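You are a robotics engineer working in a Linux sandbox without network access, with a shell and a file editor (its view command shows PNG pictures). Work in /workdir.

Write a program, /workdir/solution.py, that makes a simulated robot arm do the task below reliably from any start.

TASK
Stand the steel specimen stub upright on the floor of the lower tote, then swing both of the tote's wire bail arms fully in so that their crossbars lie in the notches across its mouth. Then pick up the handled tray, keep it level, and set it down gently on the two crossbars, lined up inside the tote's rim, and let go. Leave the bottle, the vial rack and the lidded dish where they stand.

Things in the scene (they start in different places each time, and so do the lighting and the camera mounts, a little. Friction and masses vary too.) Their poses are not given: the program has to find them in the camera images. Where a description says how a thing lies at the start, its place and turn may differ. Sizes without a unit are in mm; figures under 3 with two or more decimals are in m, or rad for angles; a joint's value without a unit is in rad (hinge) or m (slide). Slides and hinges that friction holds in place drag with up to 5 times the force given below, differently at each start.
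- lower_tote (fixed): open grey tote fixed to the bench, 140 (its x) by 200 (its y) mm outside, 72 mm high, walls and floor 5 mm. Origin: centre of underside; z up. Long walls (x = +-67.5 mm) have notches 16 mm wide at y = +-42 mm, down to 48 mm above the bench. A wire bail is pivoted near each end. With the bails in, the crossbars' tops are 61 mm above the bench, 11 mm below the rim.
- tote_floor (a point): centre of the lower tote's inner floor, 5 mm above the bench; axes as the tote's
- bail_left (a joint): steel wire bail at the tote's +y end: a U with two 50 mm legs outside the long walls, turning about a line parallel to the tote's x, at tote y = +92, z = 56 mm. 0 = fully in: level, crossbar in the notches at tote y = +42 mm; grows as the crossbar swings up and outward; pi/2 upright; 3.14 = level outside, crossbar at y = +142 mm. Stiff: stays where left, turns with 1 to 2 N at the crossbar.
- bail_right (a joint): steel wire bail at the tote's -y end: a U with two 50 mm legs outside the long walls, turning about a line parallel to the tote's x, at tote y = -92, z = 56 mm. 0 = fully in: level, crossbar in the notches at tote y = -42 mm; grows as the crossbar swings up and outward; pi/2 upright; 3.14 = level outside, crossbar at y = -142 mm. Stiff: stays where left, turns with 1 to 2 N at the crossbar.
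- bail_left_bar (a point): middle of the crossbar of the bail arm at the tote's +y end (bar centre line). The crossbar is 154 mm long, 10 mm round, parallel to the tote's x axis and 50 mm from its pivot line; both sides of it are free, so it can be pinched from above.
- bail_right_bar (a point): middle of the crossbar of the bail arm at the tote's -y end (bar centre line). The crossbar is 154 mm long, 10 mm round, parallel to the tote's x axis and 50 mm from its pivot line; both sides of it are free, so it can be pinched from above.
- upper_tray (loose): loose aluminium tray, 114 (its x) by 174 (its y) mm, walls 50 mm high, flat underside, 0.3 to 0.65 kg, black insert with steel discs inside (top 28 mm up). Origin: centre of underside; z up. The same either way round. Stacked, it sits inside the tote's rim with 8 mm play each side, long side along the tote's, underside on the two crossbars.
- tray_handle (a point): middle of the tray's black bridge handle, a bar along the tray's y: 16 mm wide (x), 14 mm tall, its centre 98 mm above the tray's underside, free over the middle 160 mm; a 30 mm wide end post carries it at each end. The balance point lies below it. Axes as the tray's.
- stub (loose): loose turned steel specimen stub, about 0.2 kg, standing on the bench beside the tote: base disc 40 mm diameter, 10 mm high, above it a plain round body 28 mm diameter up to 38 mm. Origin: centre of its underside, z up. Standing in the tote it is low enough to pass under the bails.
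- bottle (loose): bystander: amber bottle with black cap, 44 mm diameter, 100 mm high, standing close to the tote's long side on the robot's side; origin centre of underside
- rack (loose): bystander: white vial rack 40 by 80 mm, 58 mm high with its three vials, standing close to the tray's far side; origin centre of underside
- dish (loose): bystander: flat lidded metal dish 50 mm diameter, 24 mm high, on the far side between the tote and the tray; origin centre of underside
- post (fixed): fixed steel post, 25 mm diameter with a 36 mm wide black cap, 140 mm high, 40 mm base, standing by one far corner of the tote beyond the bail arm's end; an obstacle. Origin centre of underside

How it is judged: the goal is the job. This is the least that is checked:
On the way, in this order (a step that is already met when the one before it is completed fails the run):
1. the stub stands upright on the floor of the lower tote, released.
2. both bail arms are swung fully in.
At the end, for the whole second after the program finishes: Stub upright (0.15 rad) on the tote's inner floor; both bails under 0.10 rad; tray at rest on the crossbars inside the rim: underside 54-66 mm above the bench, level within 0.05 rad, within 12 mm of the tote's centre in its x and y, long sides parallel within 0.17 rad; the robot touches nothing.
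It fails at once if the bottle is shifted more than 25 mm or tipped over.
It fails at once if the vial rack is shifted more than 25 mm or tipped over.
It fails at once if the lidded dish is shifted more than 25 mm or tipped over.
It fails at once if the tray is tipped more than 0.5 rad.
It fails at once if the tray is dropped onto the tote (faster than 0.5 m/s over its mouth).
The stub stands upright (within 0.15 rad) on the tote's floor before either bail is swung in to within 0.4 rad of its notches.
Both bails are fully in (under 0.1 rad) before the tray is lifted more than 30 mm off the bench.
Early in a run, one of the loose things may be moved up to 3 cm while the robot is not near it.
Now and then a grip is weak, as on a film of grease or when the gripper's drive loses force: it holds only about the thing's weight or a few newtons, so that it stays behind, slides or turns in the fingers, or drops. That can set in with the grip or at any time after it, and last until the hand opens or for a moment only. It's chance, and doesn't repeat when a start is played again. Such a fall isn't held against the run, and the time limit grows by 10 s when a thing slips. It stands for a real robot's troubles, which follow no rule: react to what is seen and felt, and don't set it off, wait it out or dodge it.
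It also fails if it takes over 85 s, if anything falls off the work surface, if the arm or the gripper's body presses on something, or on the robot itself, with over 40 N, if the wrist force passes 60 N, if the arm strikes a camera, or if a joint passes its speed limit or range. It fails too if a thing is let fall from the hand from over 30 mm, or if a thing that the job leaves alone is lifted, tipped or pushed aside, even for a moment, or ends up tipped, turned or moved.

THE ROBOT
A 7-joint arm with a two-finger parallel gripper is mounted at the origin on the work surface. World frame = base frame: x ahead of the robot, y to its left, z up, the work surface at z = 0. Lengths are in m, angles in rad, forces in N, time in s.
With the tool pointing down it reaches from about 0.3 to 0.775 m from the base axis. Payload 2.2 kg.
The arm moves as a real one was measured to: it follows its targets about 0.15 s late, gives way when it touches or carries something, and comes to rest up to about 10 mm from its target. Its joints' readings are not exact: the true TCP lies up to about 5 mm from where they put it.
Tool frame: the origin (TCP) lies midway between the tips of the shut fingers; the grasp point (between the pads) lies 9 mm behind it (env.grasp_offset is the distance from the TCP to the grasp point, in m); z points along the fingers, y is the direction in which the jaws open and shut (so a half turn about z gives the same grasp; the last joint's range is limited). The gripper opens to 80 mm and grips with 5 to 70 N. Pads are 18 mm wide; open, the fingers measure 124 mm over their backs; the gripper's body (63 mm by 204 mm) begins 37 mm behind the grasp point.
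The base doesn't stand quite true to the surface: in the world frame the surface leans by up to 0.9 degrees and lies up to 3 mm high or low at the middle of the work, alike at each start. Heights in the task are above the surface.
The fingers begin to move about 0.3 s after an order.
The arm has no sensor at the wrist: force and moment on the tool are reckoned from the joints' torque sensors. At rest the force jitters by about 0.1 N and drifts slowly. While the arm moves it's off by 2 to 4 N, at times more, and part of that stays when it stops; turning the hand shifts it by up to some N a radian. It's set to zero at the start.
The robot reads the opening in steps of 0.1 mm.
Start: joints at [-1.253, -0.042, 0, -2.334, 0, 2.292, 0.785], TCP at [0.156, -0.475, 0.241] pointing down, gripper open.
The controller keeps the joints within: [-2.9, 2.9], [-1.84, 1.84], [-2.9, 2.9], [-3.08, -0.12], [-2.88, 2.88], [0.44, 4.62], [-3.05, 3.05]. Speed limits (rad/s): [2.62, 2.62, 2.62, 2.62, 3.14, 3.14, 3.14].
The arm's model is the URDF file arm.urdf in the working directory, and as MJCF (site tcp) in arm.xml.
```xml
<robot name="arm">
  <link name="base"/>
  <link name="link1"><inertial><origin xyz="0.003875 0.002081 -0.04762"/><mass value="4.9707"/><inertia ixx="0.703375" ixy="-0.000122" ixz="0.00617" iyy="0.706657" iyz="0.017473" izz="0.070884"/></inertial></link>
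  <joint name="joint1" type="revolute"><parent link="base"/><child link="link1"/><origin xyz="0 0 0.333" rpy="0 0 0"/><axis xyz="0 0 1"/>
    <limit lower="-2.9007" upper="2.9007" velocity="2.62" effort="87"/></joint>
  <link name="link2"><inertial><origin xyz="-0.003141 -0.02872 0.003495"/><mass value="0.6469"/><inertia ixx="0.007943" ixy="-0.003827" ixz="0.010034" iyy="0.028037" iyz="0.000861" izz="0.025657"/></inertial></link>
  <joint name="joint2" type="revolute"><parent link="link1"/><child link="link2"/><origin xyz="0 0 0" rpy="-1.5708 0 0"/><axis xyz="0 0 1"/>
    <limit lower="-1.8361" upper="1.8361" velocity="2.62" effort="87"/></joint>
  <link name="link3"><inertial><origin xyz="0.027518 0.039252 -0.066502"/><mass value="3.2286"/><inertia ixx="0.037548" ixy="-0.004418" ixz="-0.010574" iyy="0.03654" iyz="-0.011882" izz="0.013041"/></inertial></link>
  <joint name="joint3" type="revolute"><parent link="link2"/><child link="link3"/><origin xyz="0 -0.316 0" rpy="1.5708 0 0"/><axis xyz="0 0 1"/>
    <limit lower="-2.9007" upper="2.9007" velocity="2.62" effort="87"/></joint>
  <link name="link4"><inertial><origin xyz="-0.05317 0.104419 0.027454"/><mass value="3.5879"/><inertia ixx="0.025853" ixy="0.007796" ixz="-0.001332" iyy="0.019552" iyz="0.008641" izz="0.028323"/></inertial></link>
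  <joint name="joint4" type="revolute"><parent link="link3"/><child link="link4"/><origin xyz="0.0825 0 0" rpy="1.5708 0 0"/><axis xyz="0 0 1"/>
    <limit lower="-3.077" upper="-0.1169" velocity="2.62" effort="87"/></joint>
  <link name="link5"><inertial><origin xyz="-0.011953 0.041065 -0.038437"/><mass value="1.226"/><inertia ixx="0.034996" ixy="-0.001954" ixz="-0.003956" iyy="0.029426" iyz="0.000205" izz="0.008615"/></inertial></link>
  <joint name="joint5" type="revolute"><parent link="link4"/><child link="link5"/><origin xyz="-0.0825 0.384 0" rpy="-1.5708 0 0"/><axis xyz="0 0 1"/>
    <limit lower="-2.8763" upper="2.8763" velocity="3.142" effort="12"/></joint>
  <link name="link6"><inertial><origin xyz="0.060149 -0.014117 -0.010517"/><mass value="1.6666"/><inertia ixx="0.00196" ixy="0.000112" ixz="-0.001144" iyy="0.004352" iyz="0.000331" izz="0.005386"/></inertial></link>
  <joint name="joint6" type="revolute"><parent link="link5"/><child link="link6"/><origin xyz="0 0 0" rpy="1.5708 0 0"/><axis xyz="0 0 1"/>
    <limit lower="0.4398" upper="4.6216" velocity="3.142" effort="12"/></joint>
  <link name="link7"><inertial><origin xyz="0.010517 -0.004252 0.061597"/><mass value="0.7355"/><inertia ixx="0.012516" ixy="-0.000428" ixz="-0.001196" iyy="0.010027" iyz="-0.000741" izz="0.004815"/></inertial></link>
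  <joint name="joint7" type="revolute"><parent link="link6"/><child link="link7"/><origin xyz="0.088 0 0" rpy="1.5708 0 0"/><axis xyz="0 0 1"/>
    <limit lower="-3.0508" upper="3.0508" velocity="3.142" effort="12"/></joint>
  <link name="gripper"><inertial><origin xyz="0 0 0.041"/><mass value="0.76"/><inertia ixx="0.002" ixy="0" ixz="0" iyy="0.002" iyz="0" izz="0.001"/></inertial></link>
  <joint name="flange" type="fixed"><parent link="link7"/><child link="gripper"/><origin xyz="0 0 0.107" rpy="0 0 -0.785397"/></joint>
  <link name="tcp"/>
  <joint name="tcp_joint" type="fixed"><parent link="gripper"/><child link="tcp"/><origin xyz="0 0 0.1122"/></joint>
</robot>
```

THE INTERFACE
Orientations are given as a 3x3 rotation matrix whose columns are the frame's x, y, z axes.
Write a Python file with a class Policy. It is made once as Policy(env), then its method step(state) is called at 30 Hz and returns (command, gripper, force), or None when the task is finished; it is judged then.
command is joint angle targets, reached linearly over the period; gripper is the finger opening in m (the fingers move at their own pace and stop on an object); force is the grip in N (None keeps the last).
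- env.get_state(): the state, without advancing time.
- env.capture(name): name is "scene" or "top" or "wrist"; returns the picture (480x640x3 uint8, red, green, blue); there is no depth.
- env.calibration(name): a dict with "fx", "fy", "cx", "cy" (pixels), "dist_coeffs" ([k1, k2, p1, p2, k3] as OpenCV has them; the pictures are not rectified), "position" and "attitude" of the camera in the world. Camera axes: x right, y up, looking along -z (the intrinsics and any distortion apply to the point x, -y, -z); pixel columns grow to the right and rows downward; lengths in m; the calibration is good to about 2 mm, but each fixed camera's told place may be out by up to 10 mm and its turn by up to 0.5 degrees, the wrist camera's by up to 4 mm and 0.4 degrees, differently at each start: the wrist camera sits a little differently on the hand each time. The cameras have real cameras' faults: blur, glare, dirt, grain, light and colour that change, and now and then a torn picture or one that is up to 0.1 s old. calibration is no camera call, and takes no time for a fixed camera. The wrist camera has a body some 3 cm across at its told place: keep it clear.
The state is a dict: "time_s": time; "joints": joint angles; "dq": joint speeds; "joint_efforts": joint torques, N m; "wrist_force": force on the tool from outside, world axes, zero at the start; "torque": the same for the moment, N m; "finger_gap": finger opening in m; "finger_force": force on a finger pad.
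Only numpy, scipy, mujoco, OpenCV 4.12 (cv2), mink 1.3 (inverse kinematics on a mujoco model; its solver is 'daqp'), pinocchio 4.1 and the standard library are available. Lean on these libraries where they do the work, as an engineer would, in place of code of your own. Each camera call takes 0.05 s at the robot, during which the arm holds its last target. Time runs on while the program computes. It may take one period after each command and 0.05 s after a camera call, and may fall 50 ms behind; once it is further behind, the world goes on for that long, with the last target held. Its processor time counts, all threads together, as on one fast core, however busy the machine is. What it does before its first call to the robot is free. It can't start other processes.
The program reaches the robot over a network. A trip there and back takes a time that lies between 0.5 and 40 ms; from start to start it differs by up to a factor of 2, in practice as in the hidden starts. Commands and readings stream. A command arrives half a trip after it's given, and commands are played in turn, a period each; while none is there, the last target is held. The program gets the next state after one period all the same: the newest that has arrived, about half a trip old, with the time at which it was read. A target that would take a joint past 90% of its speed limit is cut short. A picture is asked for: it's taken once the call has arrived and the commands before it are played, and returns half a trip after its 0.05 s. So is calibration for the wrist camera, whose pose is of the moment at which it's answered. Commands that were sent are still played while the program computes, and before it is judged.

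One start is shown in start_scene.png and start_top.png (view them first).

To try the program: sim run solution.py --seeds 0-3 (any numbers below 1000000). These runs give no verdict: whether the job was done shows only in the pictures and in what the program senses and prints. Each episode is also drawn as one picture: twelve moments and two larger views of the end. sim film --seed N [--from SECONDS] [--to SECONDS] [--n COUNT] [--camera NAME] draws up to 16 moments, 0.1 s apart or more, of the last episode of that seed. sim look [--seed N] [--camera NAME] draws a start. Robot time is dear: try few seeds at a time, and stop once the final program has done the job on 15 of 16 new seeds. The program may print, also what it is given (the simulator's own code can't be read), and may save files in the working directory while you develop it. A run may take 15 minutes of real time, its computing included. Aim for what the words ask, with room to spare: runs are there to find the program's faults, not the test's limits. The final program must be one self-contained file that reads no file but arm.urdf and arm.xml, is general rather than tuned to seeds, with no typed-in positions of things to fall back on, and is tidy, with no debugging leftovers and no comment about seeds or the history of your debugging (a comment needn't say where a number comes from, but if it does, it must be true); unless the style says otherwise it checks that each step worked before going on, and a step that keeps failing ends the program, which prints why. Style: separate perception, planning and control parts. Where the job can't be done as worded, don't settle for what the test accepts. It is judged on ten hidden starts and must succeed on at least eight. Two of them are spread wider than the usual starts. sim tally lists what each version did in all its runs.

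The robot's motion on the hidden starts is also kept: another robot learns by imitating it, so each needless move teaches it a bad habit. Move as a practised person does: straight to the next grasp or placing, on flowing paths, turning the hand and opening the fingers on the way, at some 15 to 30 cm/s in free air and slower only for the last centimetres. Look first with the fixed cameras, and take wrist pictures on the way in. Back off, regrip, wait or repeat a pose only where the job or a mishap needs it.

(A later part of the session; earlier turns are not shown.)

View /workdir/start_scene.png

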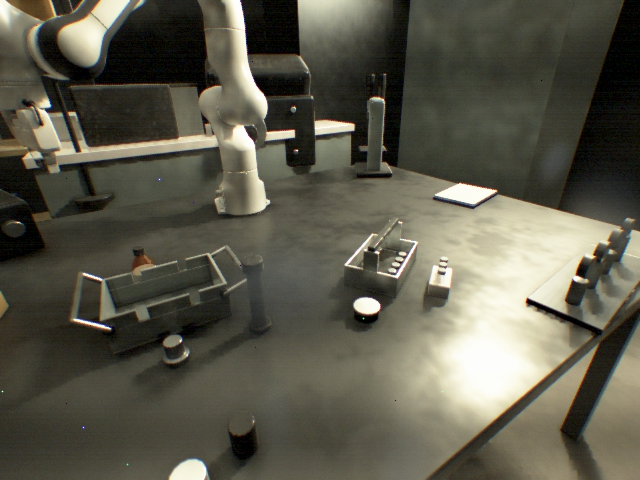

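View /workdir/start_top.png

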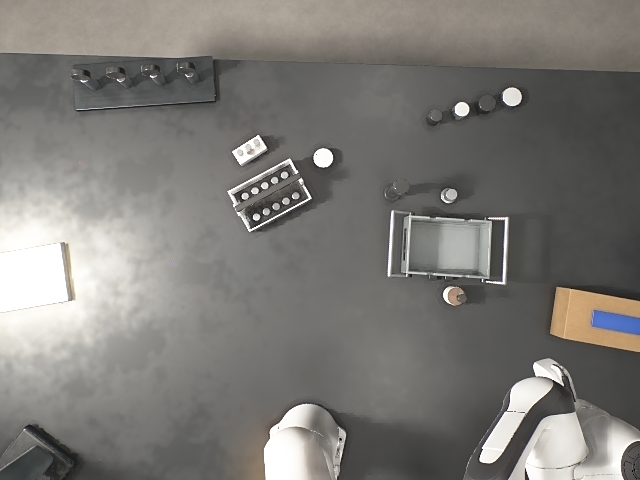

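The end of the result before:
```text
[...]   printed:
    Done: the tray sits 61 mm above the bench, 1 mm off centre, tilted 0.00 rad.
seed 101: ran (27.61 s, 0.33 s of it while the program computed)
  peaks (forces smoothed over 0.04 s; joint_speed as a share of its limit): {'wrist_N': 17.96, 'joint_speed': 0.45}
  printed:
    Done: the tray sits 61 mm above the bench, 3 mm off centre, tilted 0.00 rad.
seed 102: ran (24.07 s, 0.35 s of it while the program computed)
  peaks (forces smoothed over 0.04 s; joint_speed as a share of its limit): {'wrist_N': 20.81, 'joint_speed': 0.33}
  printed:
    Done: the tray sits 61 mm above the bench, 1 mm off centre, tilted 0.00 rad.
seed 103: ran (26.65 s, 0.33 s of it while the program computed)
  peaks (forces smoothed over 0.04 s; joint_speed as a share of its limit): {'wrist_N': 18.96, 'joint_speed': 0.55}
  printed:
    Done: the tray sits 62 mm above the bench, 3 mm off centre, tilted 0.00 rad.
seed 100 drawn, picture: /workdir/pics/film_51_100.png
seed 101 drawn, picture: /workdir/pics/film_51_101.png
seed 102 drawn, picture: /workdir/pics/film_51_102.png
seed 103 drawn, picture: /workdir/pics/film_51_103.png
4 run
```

```bash
cd /workdir && cat > dev/ends.py <<'EOF'
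import sys,cv2,numpy as np,glob,os
rows=[]
for s in sys.argv[1:]:
    f=max(glob.glob(f'pics/film_*_{s}.png'),key=os.path.getmtime); im=cv2.imread(f)
    first,last=im[:225,:300],im[450:675,900:]
    rows.append(cv2.putText(np.hstack([np.vstack([first,last]),im[675:1125,:600]]),s,(320,440),0,1,(0,0,255),2))
rows+=[rows[0]*0]*(len(rows)%2)
cv2.imwrite('m0.png',np.vstack([np.hstack(rows[i:i+2]) for i in range(0,len(rows),2)]))
EOF
python dev/ends.py 100 101 102 103
```

View /workdir/m0.png

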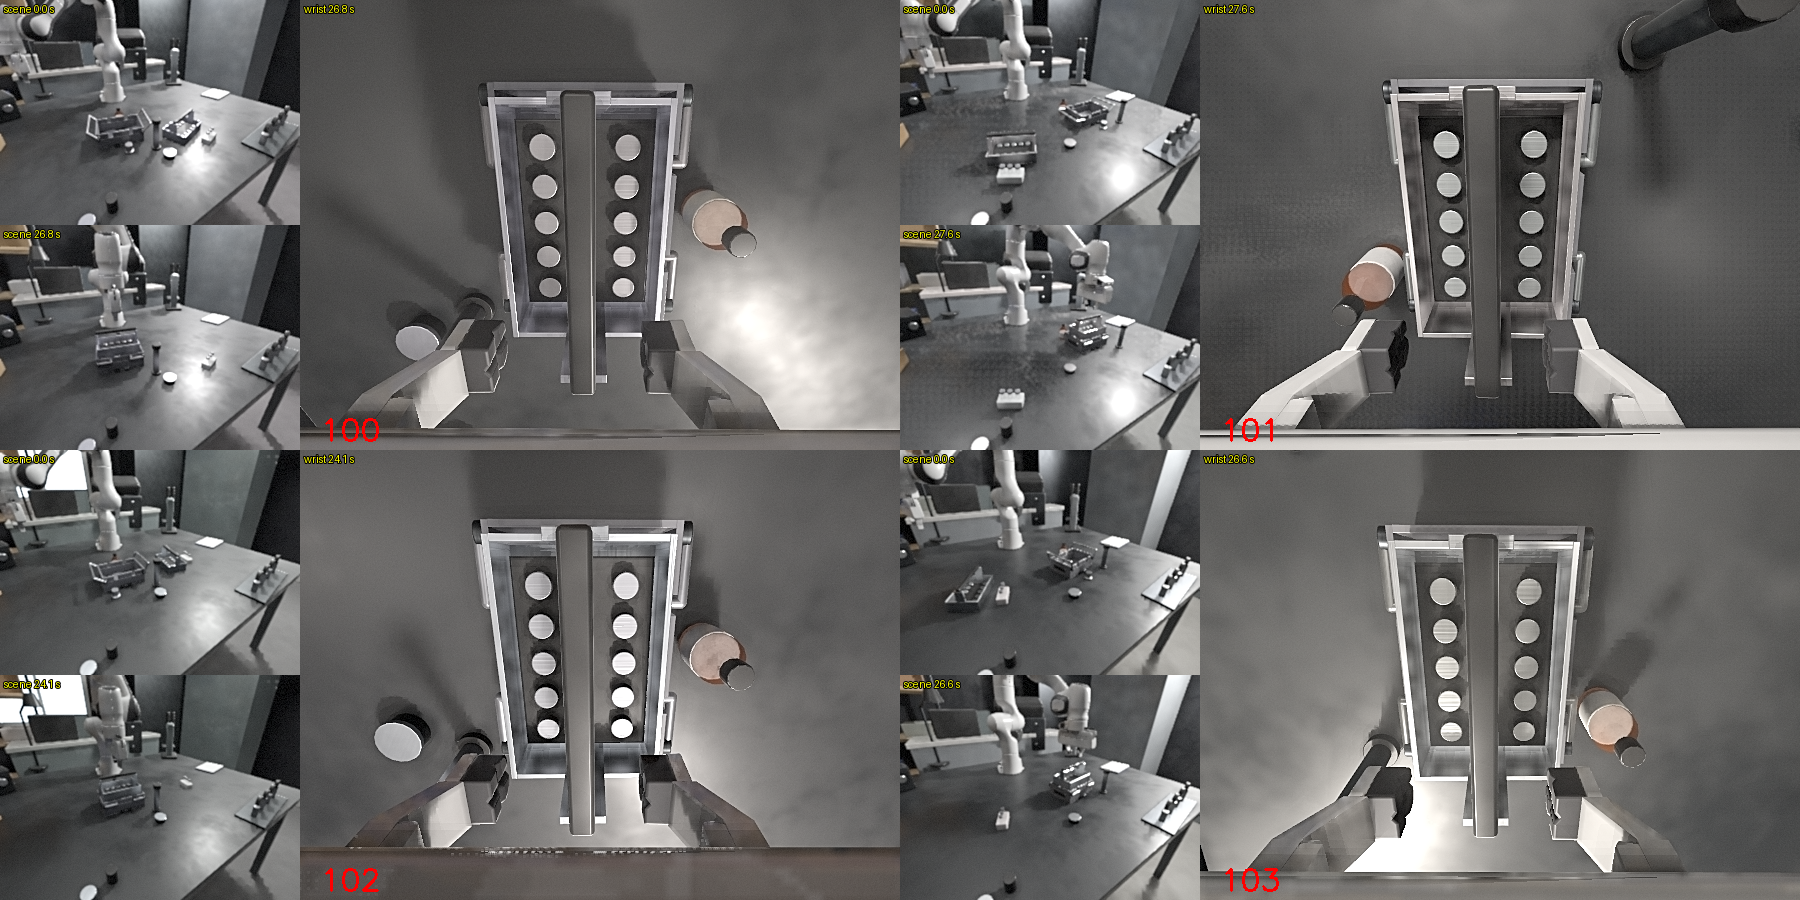

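```bash
cd /workdir && sim run solution.py --seeds 104-107 | sed 's/(forces smoothed.*limit)//' | grep -v -e printed: -e drawn; python dev/ends.py 104 105 106 107
```

View /workdir/m0.png

```text
seed 104: ran (25.39 s, 0.41 s of it while the program computed)
  peaks : {'wrist_N': 20.78, 'joint_speed': 0.44}
    Done: the tray sits 61 mm above the bench, 1 mm off centre, tilted 0.01 rad.
seed 105: ran (24.87 s, 0.35 s of it while the program computed)
  peaks : {'wrist_N': 17.24, 'joint_speed': 0.42}
    Done: the tray sits 61 mm above the bench, 1 mm off centre, tilted 0.00 rad.
seed 106: ran (25.62 s, 0.35 s of it while the program computed)
  peaks : {'wrist_N': 18.69, 'joint_speed': 0.62}
    Done: the tray sits 61 mm above the bench, 3 mm off centre, tilted 0.00 rad.
seed 107: ran (26.28 s, 0.36 s of it while the program computed)
  peaks : {'wrist_N': 21.17, 'joint_speed': 0.53}
    Done: the tray sits 61 mm above the bench, 2 mm off centre, tilted 0.00 rad.
4 run
```

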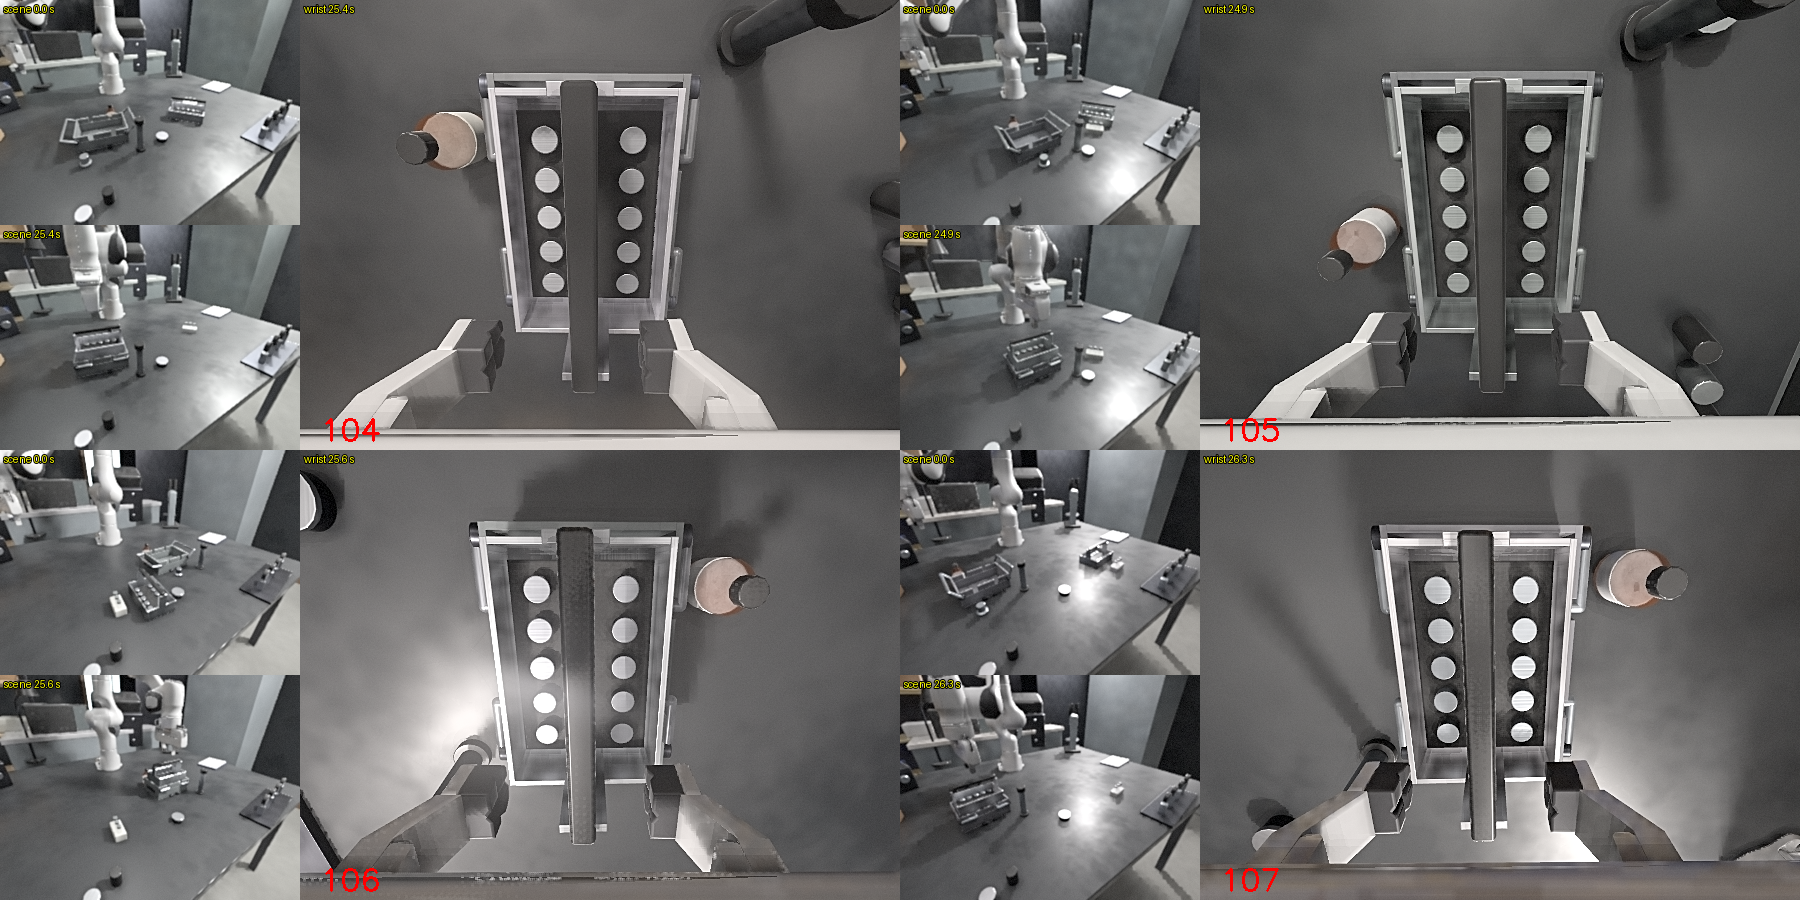

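```bash
cd /workdir && sim run solution.py --seeds 108-111 | sed 's/(forces smoothed.*limit)//' | grep -v -e printed: -e drawn; python dev/ends.py 108 109 110 111
```

View /workdir/m0.png

```text
seed 108: ran (26.67 s, 0.34 s of it while the program computed)
  peaks : {'wrist_N': 20.65, 'joint_speed': 0.45}
    Done: the tray sits 61 mm above the bench, 2 mm off centre, tilted 0.00 rad.
seed 109: ran (26.89 s, 0.35 s of it while the program computed)
  peaks : {'wrist_N': 16.73, 'joint_speed': 0.51}
    Done: the tray sits 62 mm above the bench, 3 mm off centre, tilted 0.01 rad.
seed 110: ran (26.2 s, 0.35 s of it while the program computed)
  peaks : {'wrist_N': 16.42, 'joint_speed': 0.6}
    Done: the tray sits 61 mm above the bench, 2 mm off centre, tilted 0.01 rad.
seed 111: ran (25.72 s, 0.35 s of it while the program computed)
  peaks : {'wrist_N': 18.47, 'joint_speed': 0.59}
    Done: the tray sits 61 mm above the bench, 1 mm off centre, tilted 0.01 rad.
4 run
```

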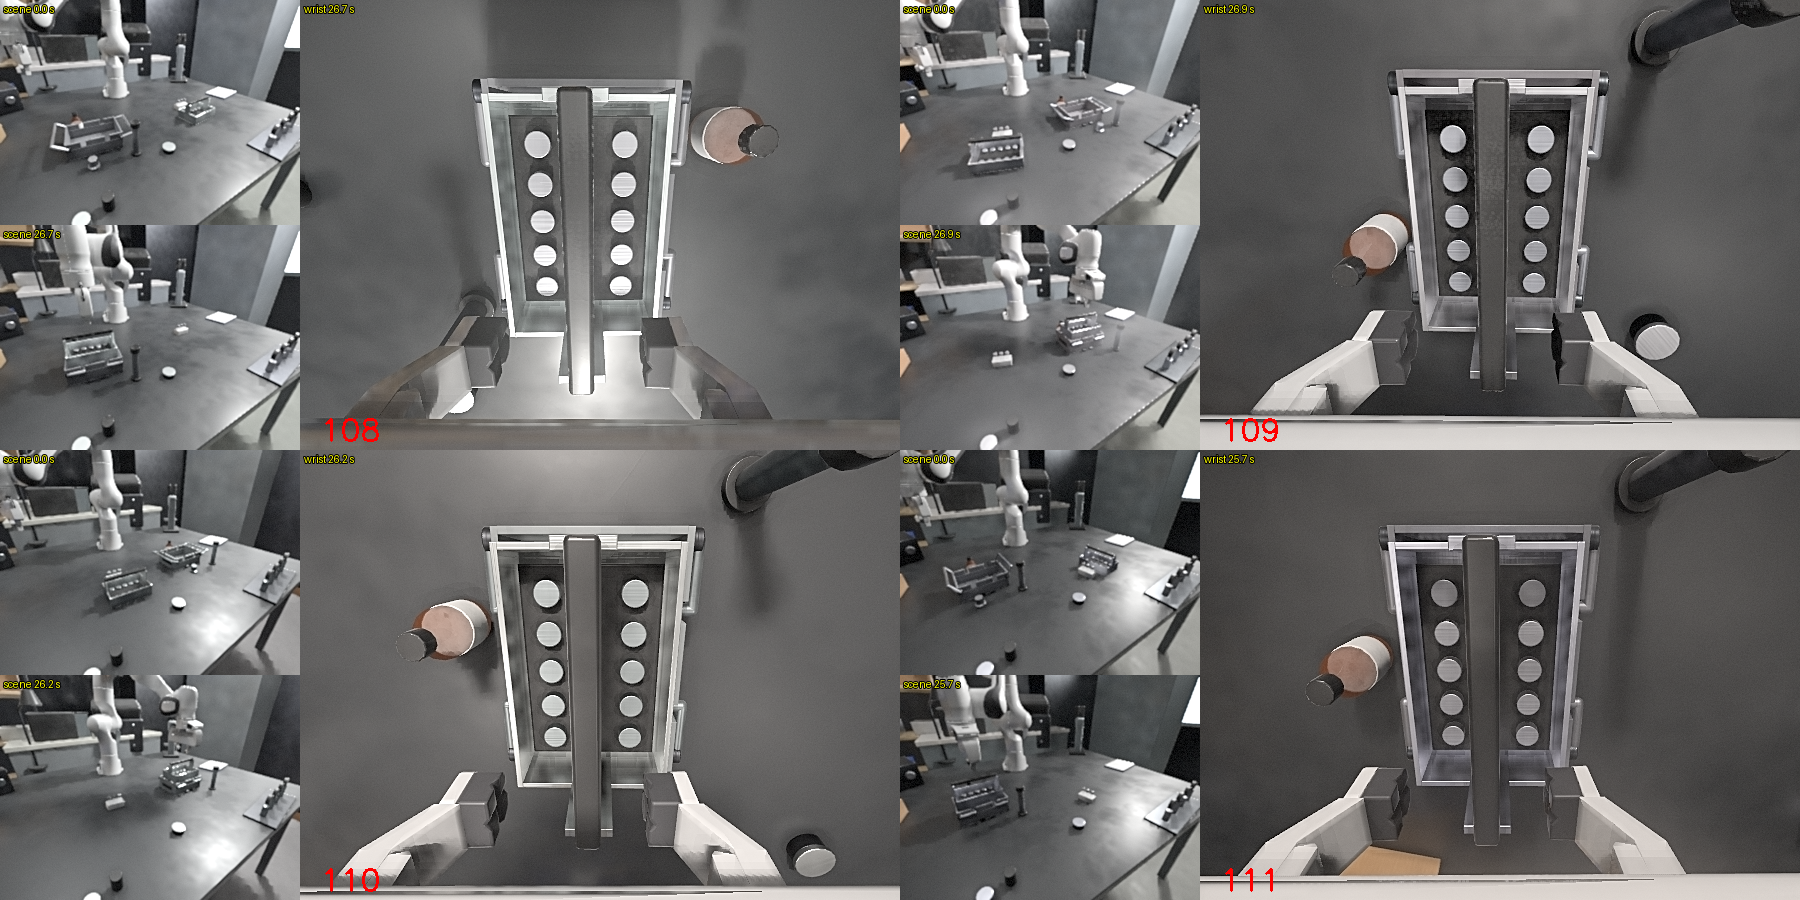

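```bash
cd /workdir && sim run solution.py --seeds 112-115 | sed 's/(forces smoothed.*limit)//' | grep -v -e printed: -e drawn; python dev/ends.py 112 113 114 115
```

View /workdir/m0.png

```text
seed 112: ran (24.32 s, 0.34 s of it while the program computed)
  peaks : {'wrist_N': 18.95, 'joint_speed': 0.57}
    Done: the tray sits 61 mm above the bench, 1 mm off centre, tilted 0.00 rad.
seed 113: ran (26.22 s, 0.33 s of it while the program computed)
  peaks : {'wrist_N': 21.74, 'joint_speed': 0.48}
    Done: the tray sits 60 mm above the bench, 2 mm off centre, tilted 0.01 rad.
seed 114: ran (33.06 s, 0.4 s of it while the program computed)
  peaks : {'wrist_N': 18.06, 'joint_speed': 0.62}
    Trying to stack the tray: a bail is not fully in.
    Trying to stack the tray: the wrist camera does not find it.
    Done: the tray sits 62 mm above the bench, 5 mm off centre, tilted 0.00 rad.
seed 115: ran (25.84 s, 0.33 s of it while the program computed)
  peaks : {'wrist_N': 20.71, 'joint_speed': 0.32}
    Done: the tray sits 62 mm above the bench, 2 mm off centre, tilted 0.00 rad.
4 run
```

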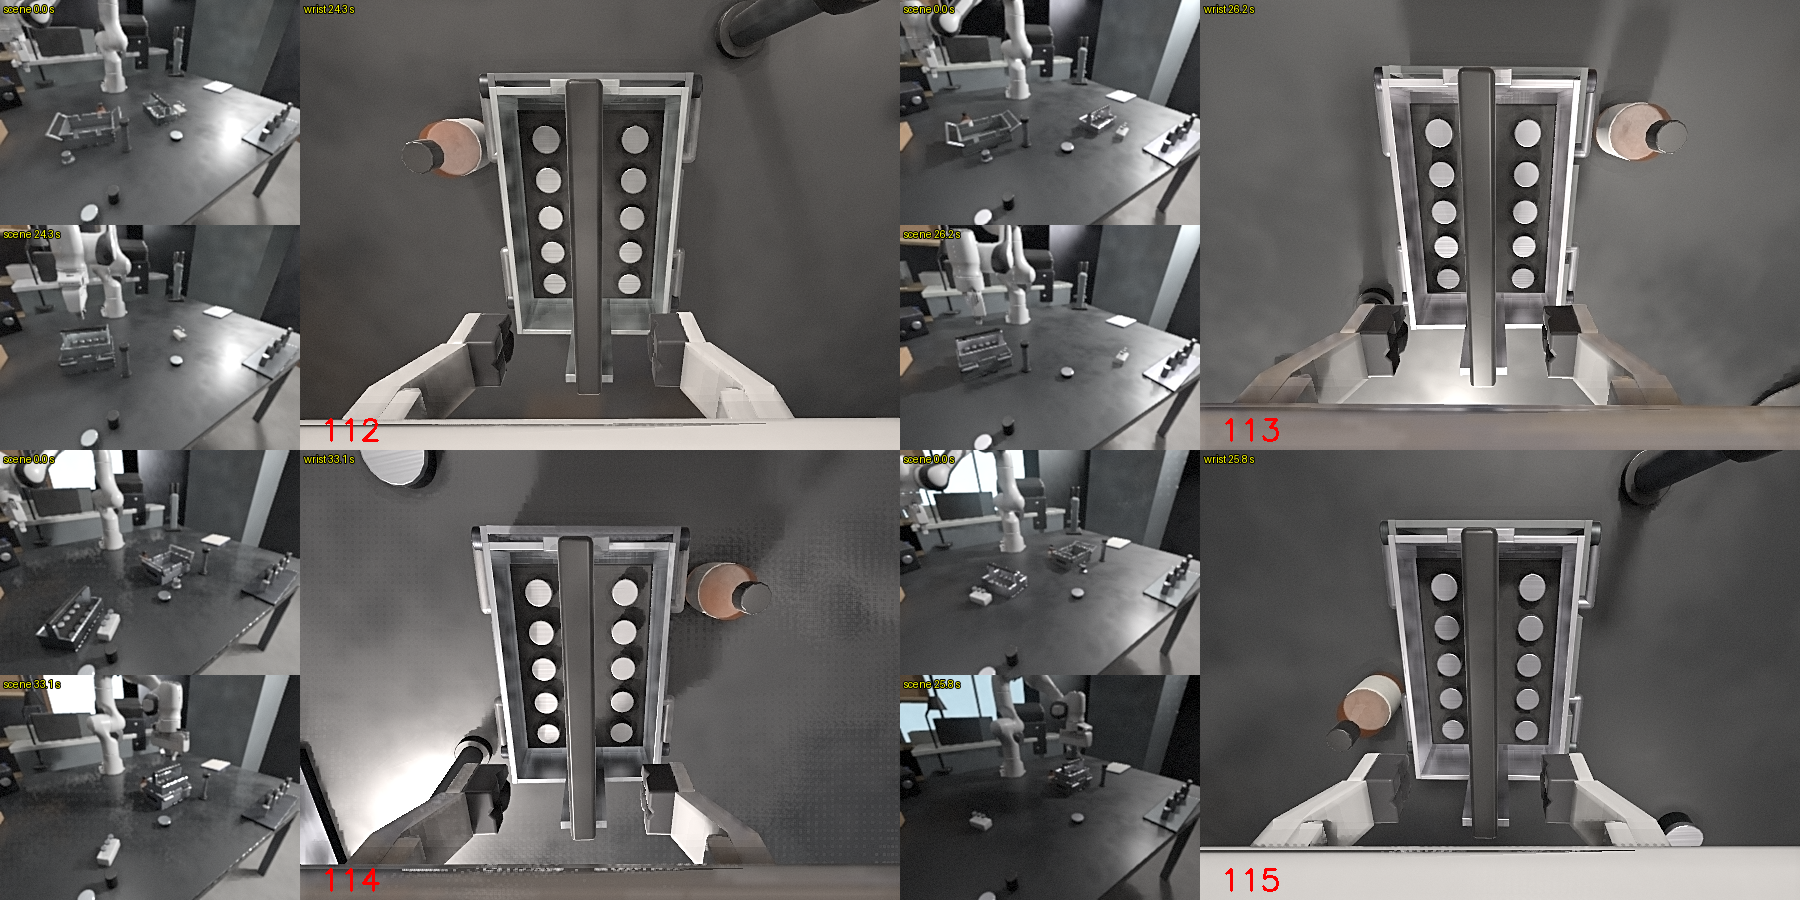

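```bash
cd /workdir && sim film --seed 114 --from 16 --to 27 --n 16 --camera wrist; sim tally; md5sum solution.py; grep -n -i -E 'seed|debug|todo|print\(|open\(|pickle' solution.py
```

```text
picture: /workdir/pics/part_3_114.png
versions 1-4: 29 runs
version 5, traced.py: 1 runs, on seeds 0; peak wrist force 9 N, highest fall 0 mm, largest shift of a thing to be left alone 0 mm
version 6, traced.py: 1 runs, on seeds 0; peak wrist force 29 N, highest fall 0 mm, largest shift of a thing to be left alone 12 mm
version 7, traced.py: 1 runs, on seeds 0; peak wrist force 23 N, highest fall 0 mm, largest shift of a thing to be left alone 0 mm
version 8, traced.py: 5 runs, on seeds 1-3,5,8; peak wrist force 19 N, highest fall 0 mm, largest shift of a thing to be left alone 0 mm
version 9, inj.py: 1 runs, on seeds 4; peak wrist force 20 N, highest fall 1 mm, largest shift of a thing to be left alone 0 mm
version 10, inj.py: 1 runs, on seeds 7; peak wrist force 61 N, highest fall 22 mm, largest shift of a thing to be left alone 0 mm
version 11, inj.py: 1 runs, on seeds 7; peak wrist force 17 N, highest fall 17 mm, largest shift of a thing to be left alone 0 mm
version 12, inj.py: 1 runs, on seeds 9; peak wrist force 4 N, highest fall 25 mm, largest shift of a thing to be left alone 0 mm
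version 13, inj.py: 1 runs, on seeds 9; peak wrist force 20 N, highest fall 72 mm, largest shift of a thing to be left alone 0 mm
version 14, traced.py: 4 runs, on seeds 20-23; peak wrist force 21 N, highest fall 0 mm, largest shift of a thing to be left alone 0 mm
version 15, inj.py: 1 runs, on seeds 21; peak wrist force 19 N, highest fall 0 mm, largest shift of a thing to be left alone 0 mm
version 16, solution.py as it stands: 16 runs, on seeds 100-115; peak wrist force 22 N, highest fall 0 mm, largest shift of a thing to be left alone 0 mm
13acc533e4164dabcb63f385307bc5f4  solution.py
1245:                print(f'Trying to {name}: {mishap}.')
1248:        print(f'Done: the tray sits {1000 * seated[2]:.0f} mm above the bench, '
1433:            print(f'Stopped: {failure}.')
```

View /workdir/pics/part_3_114.png

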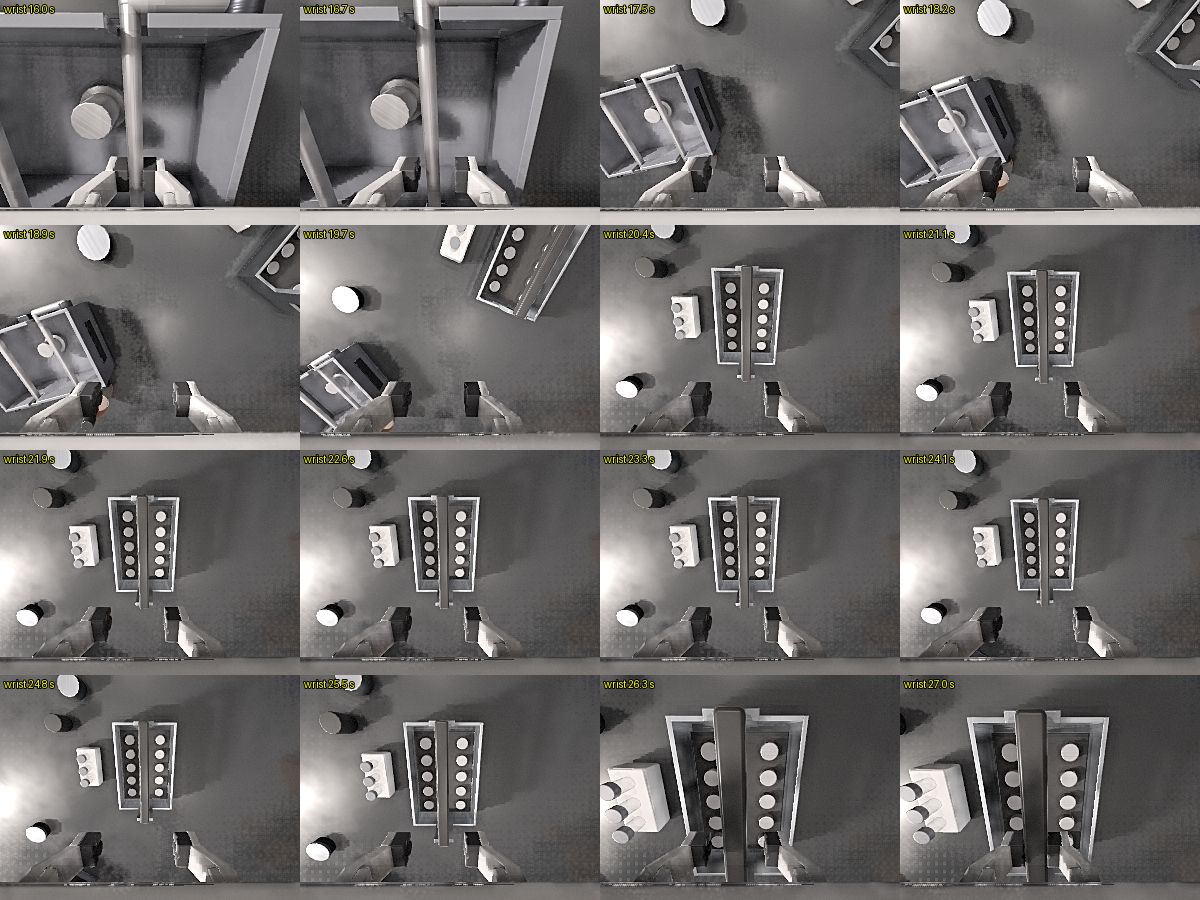

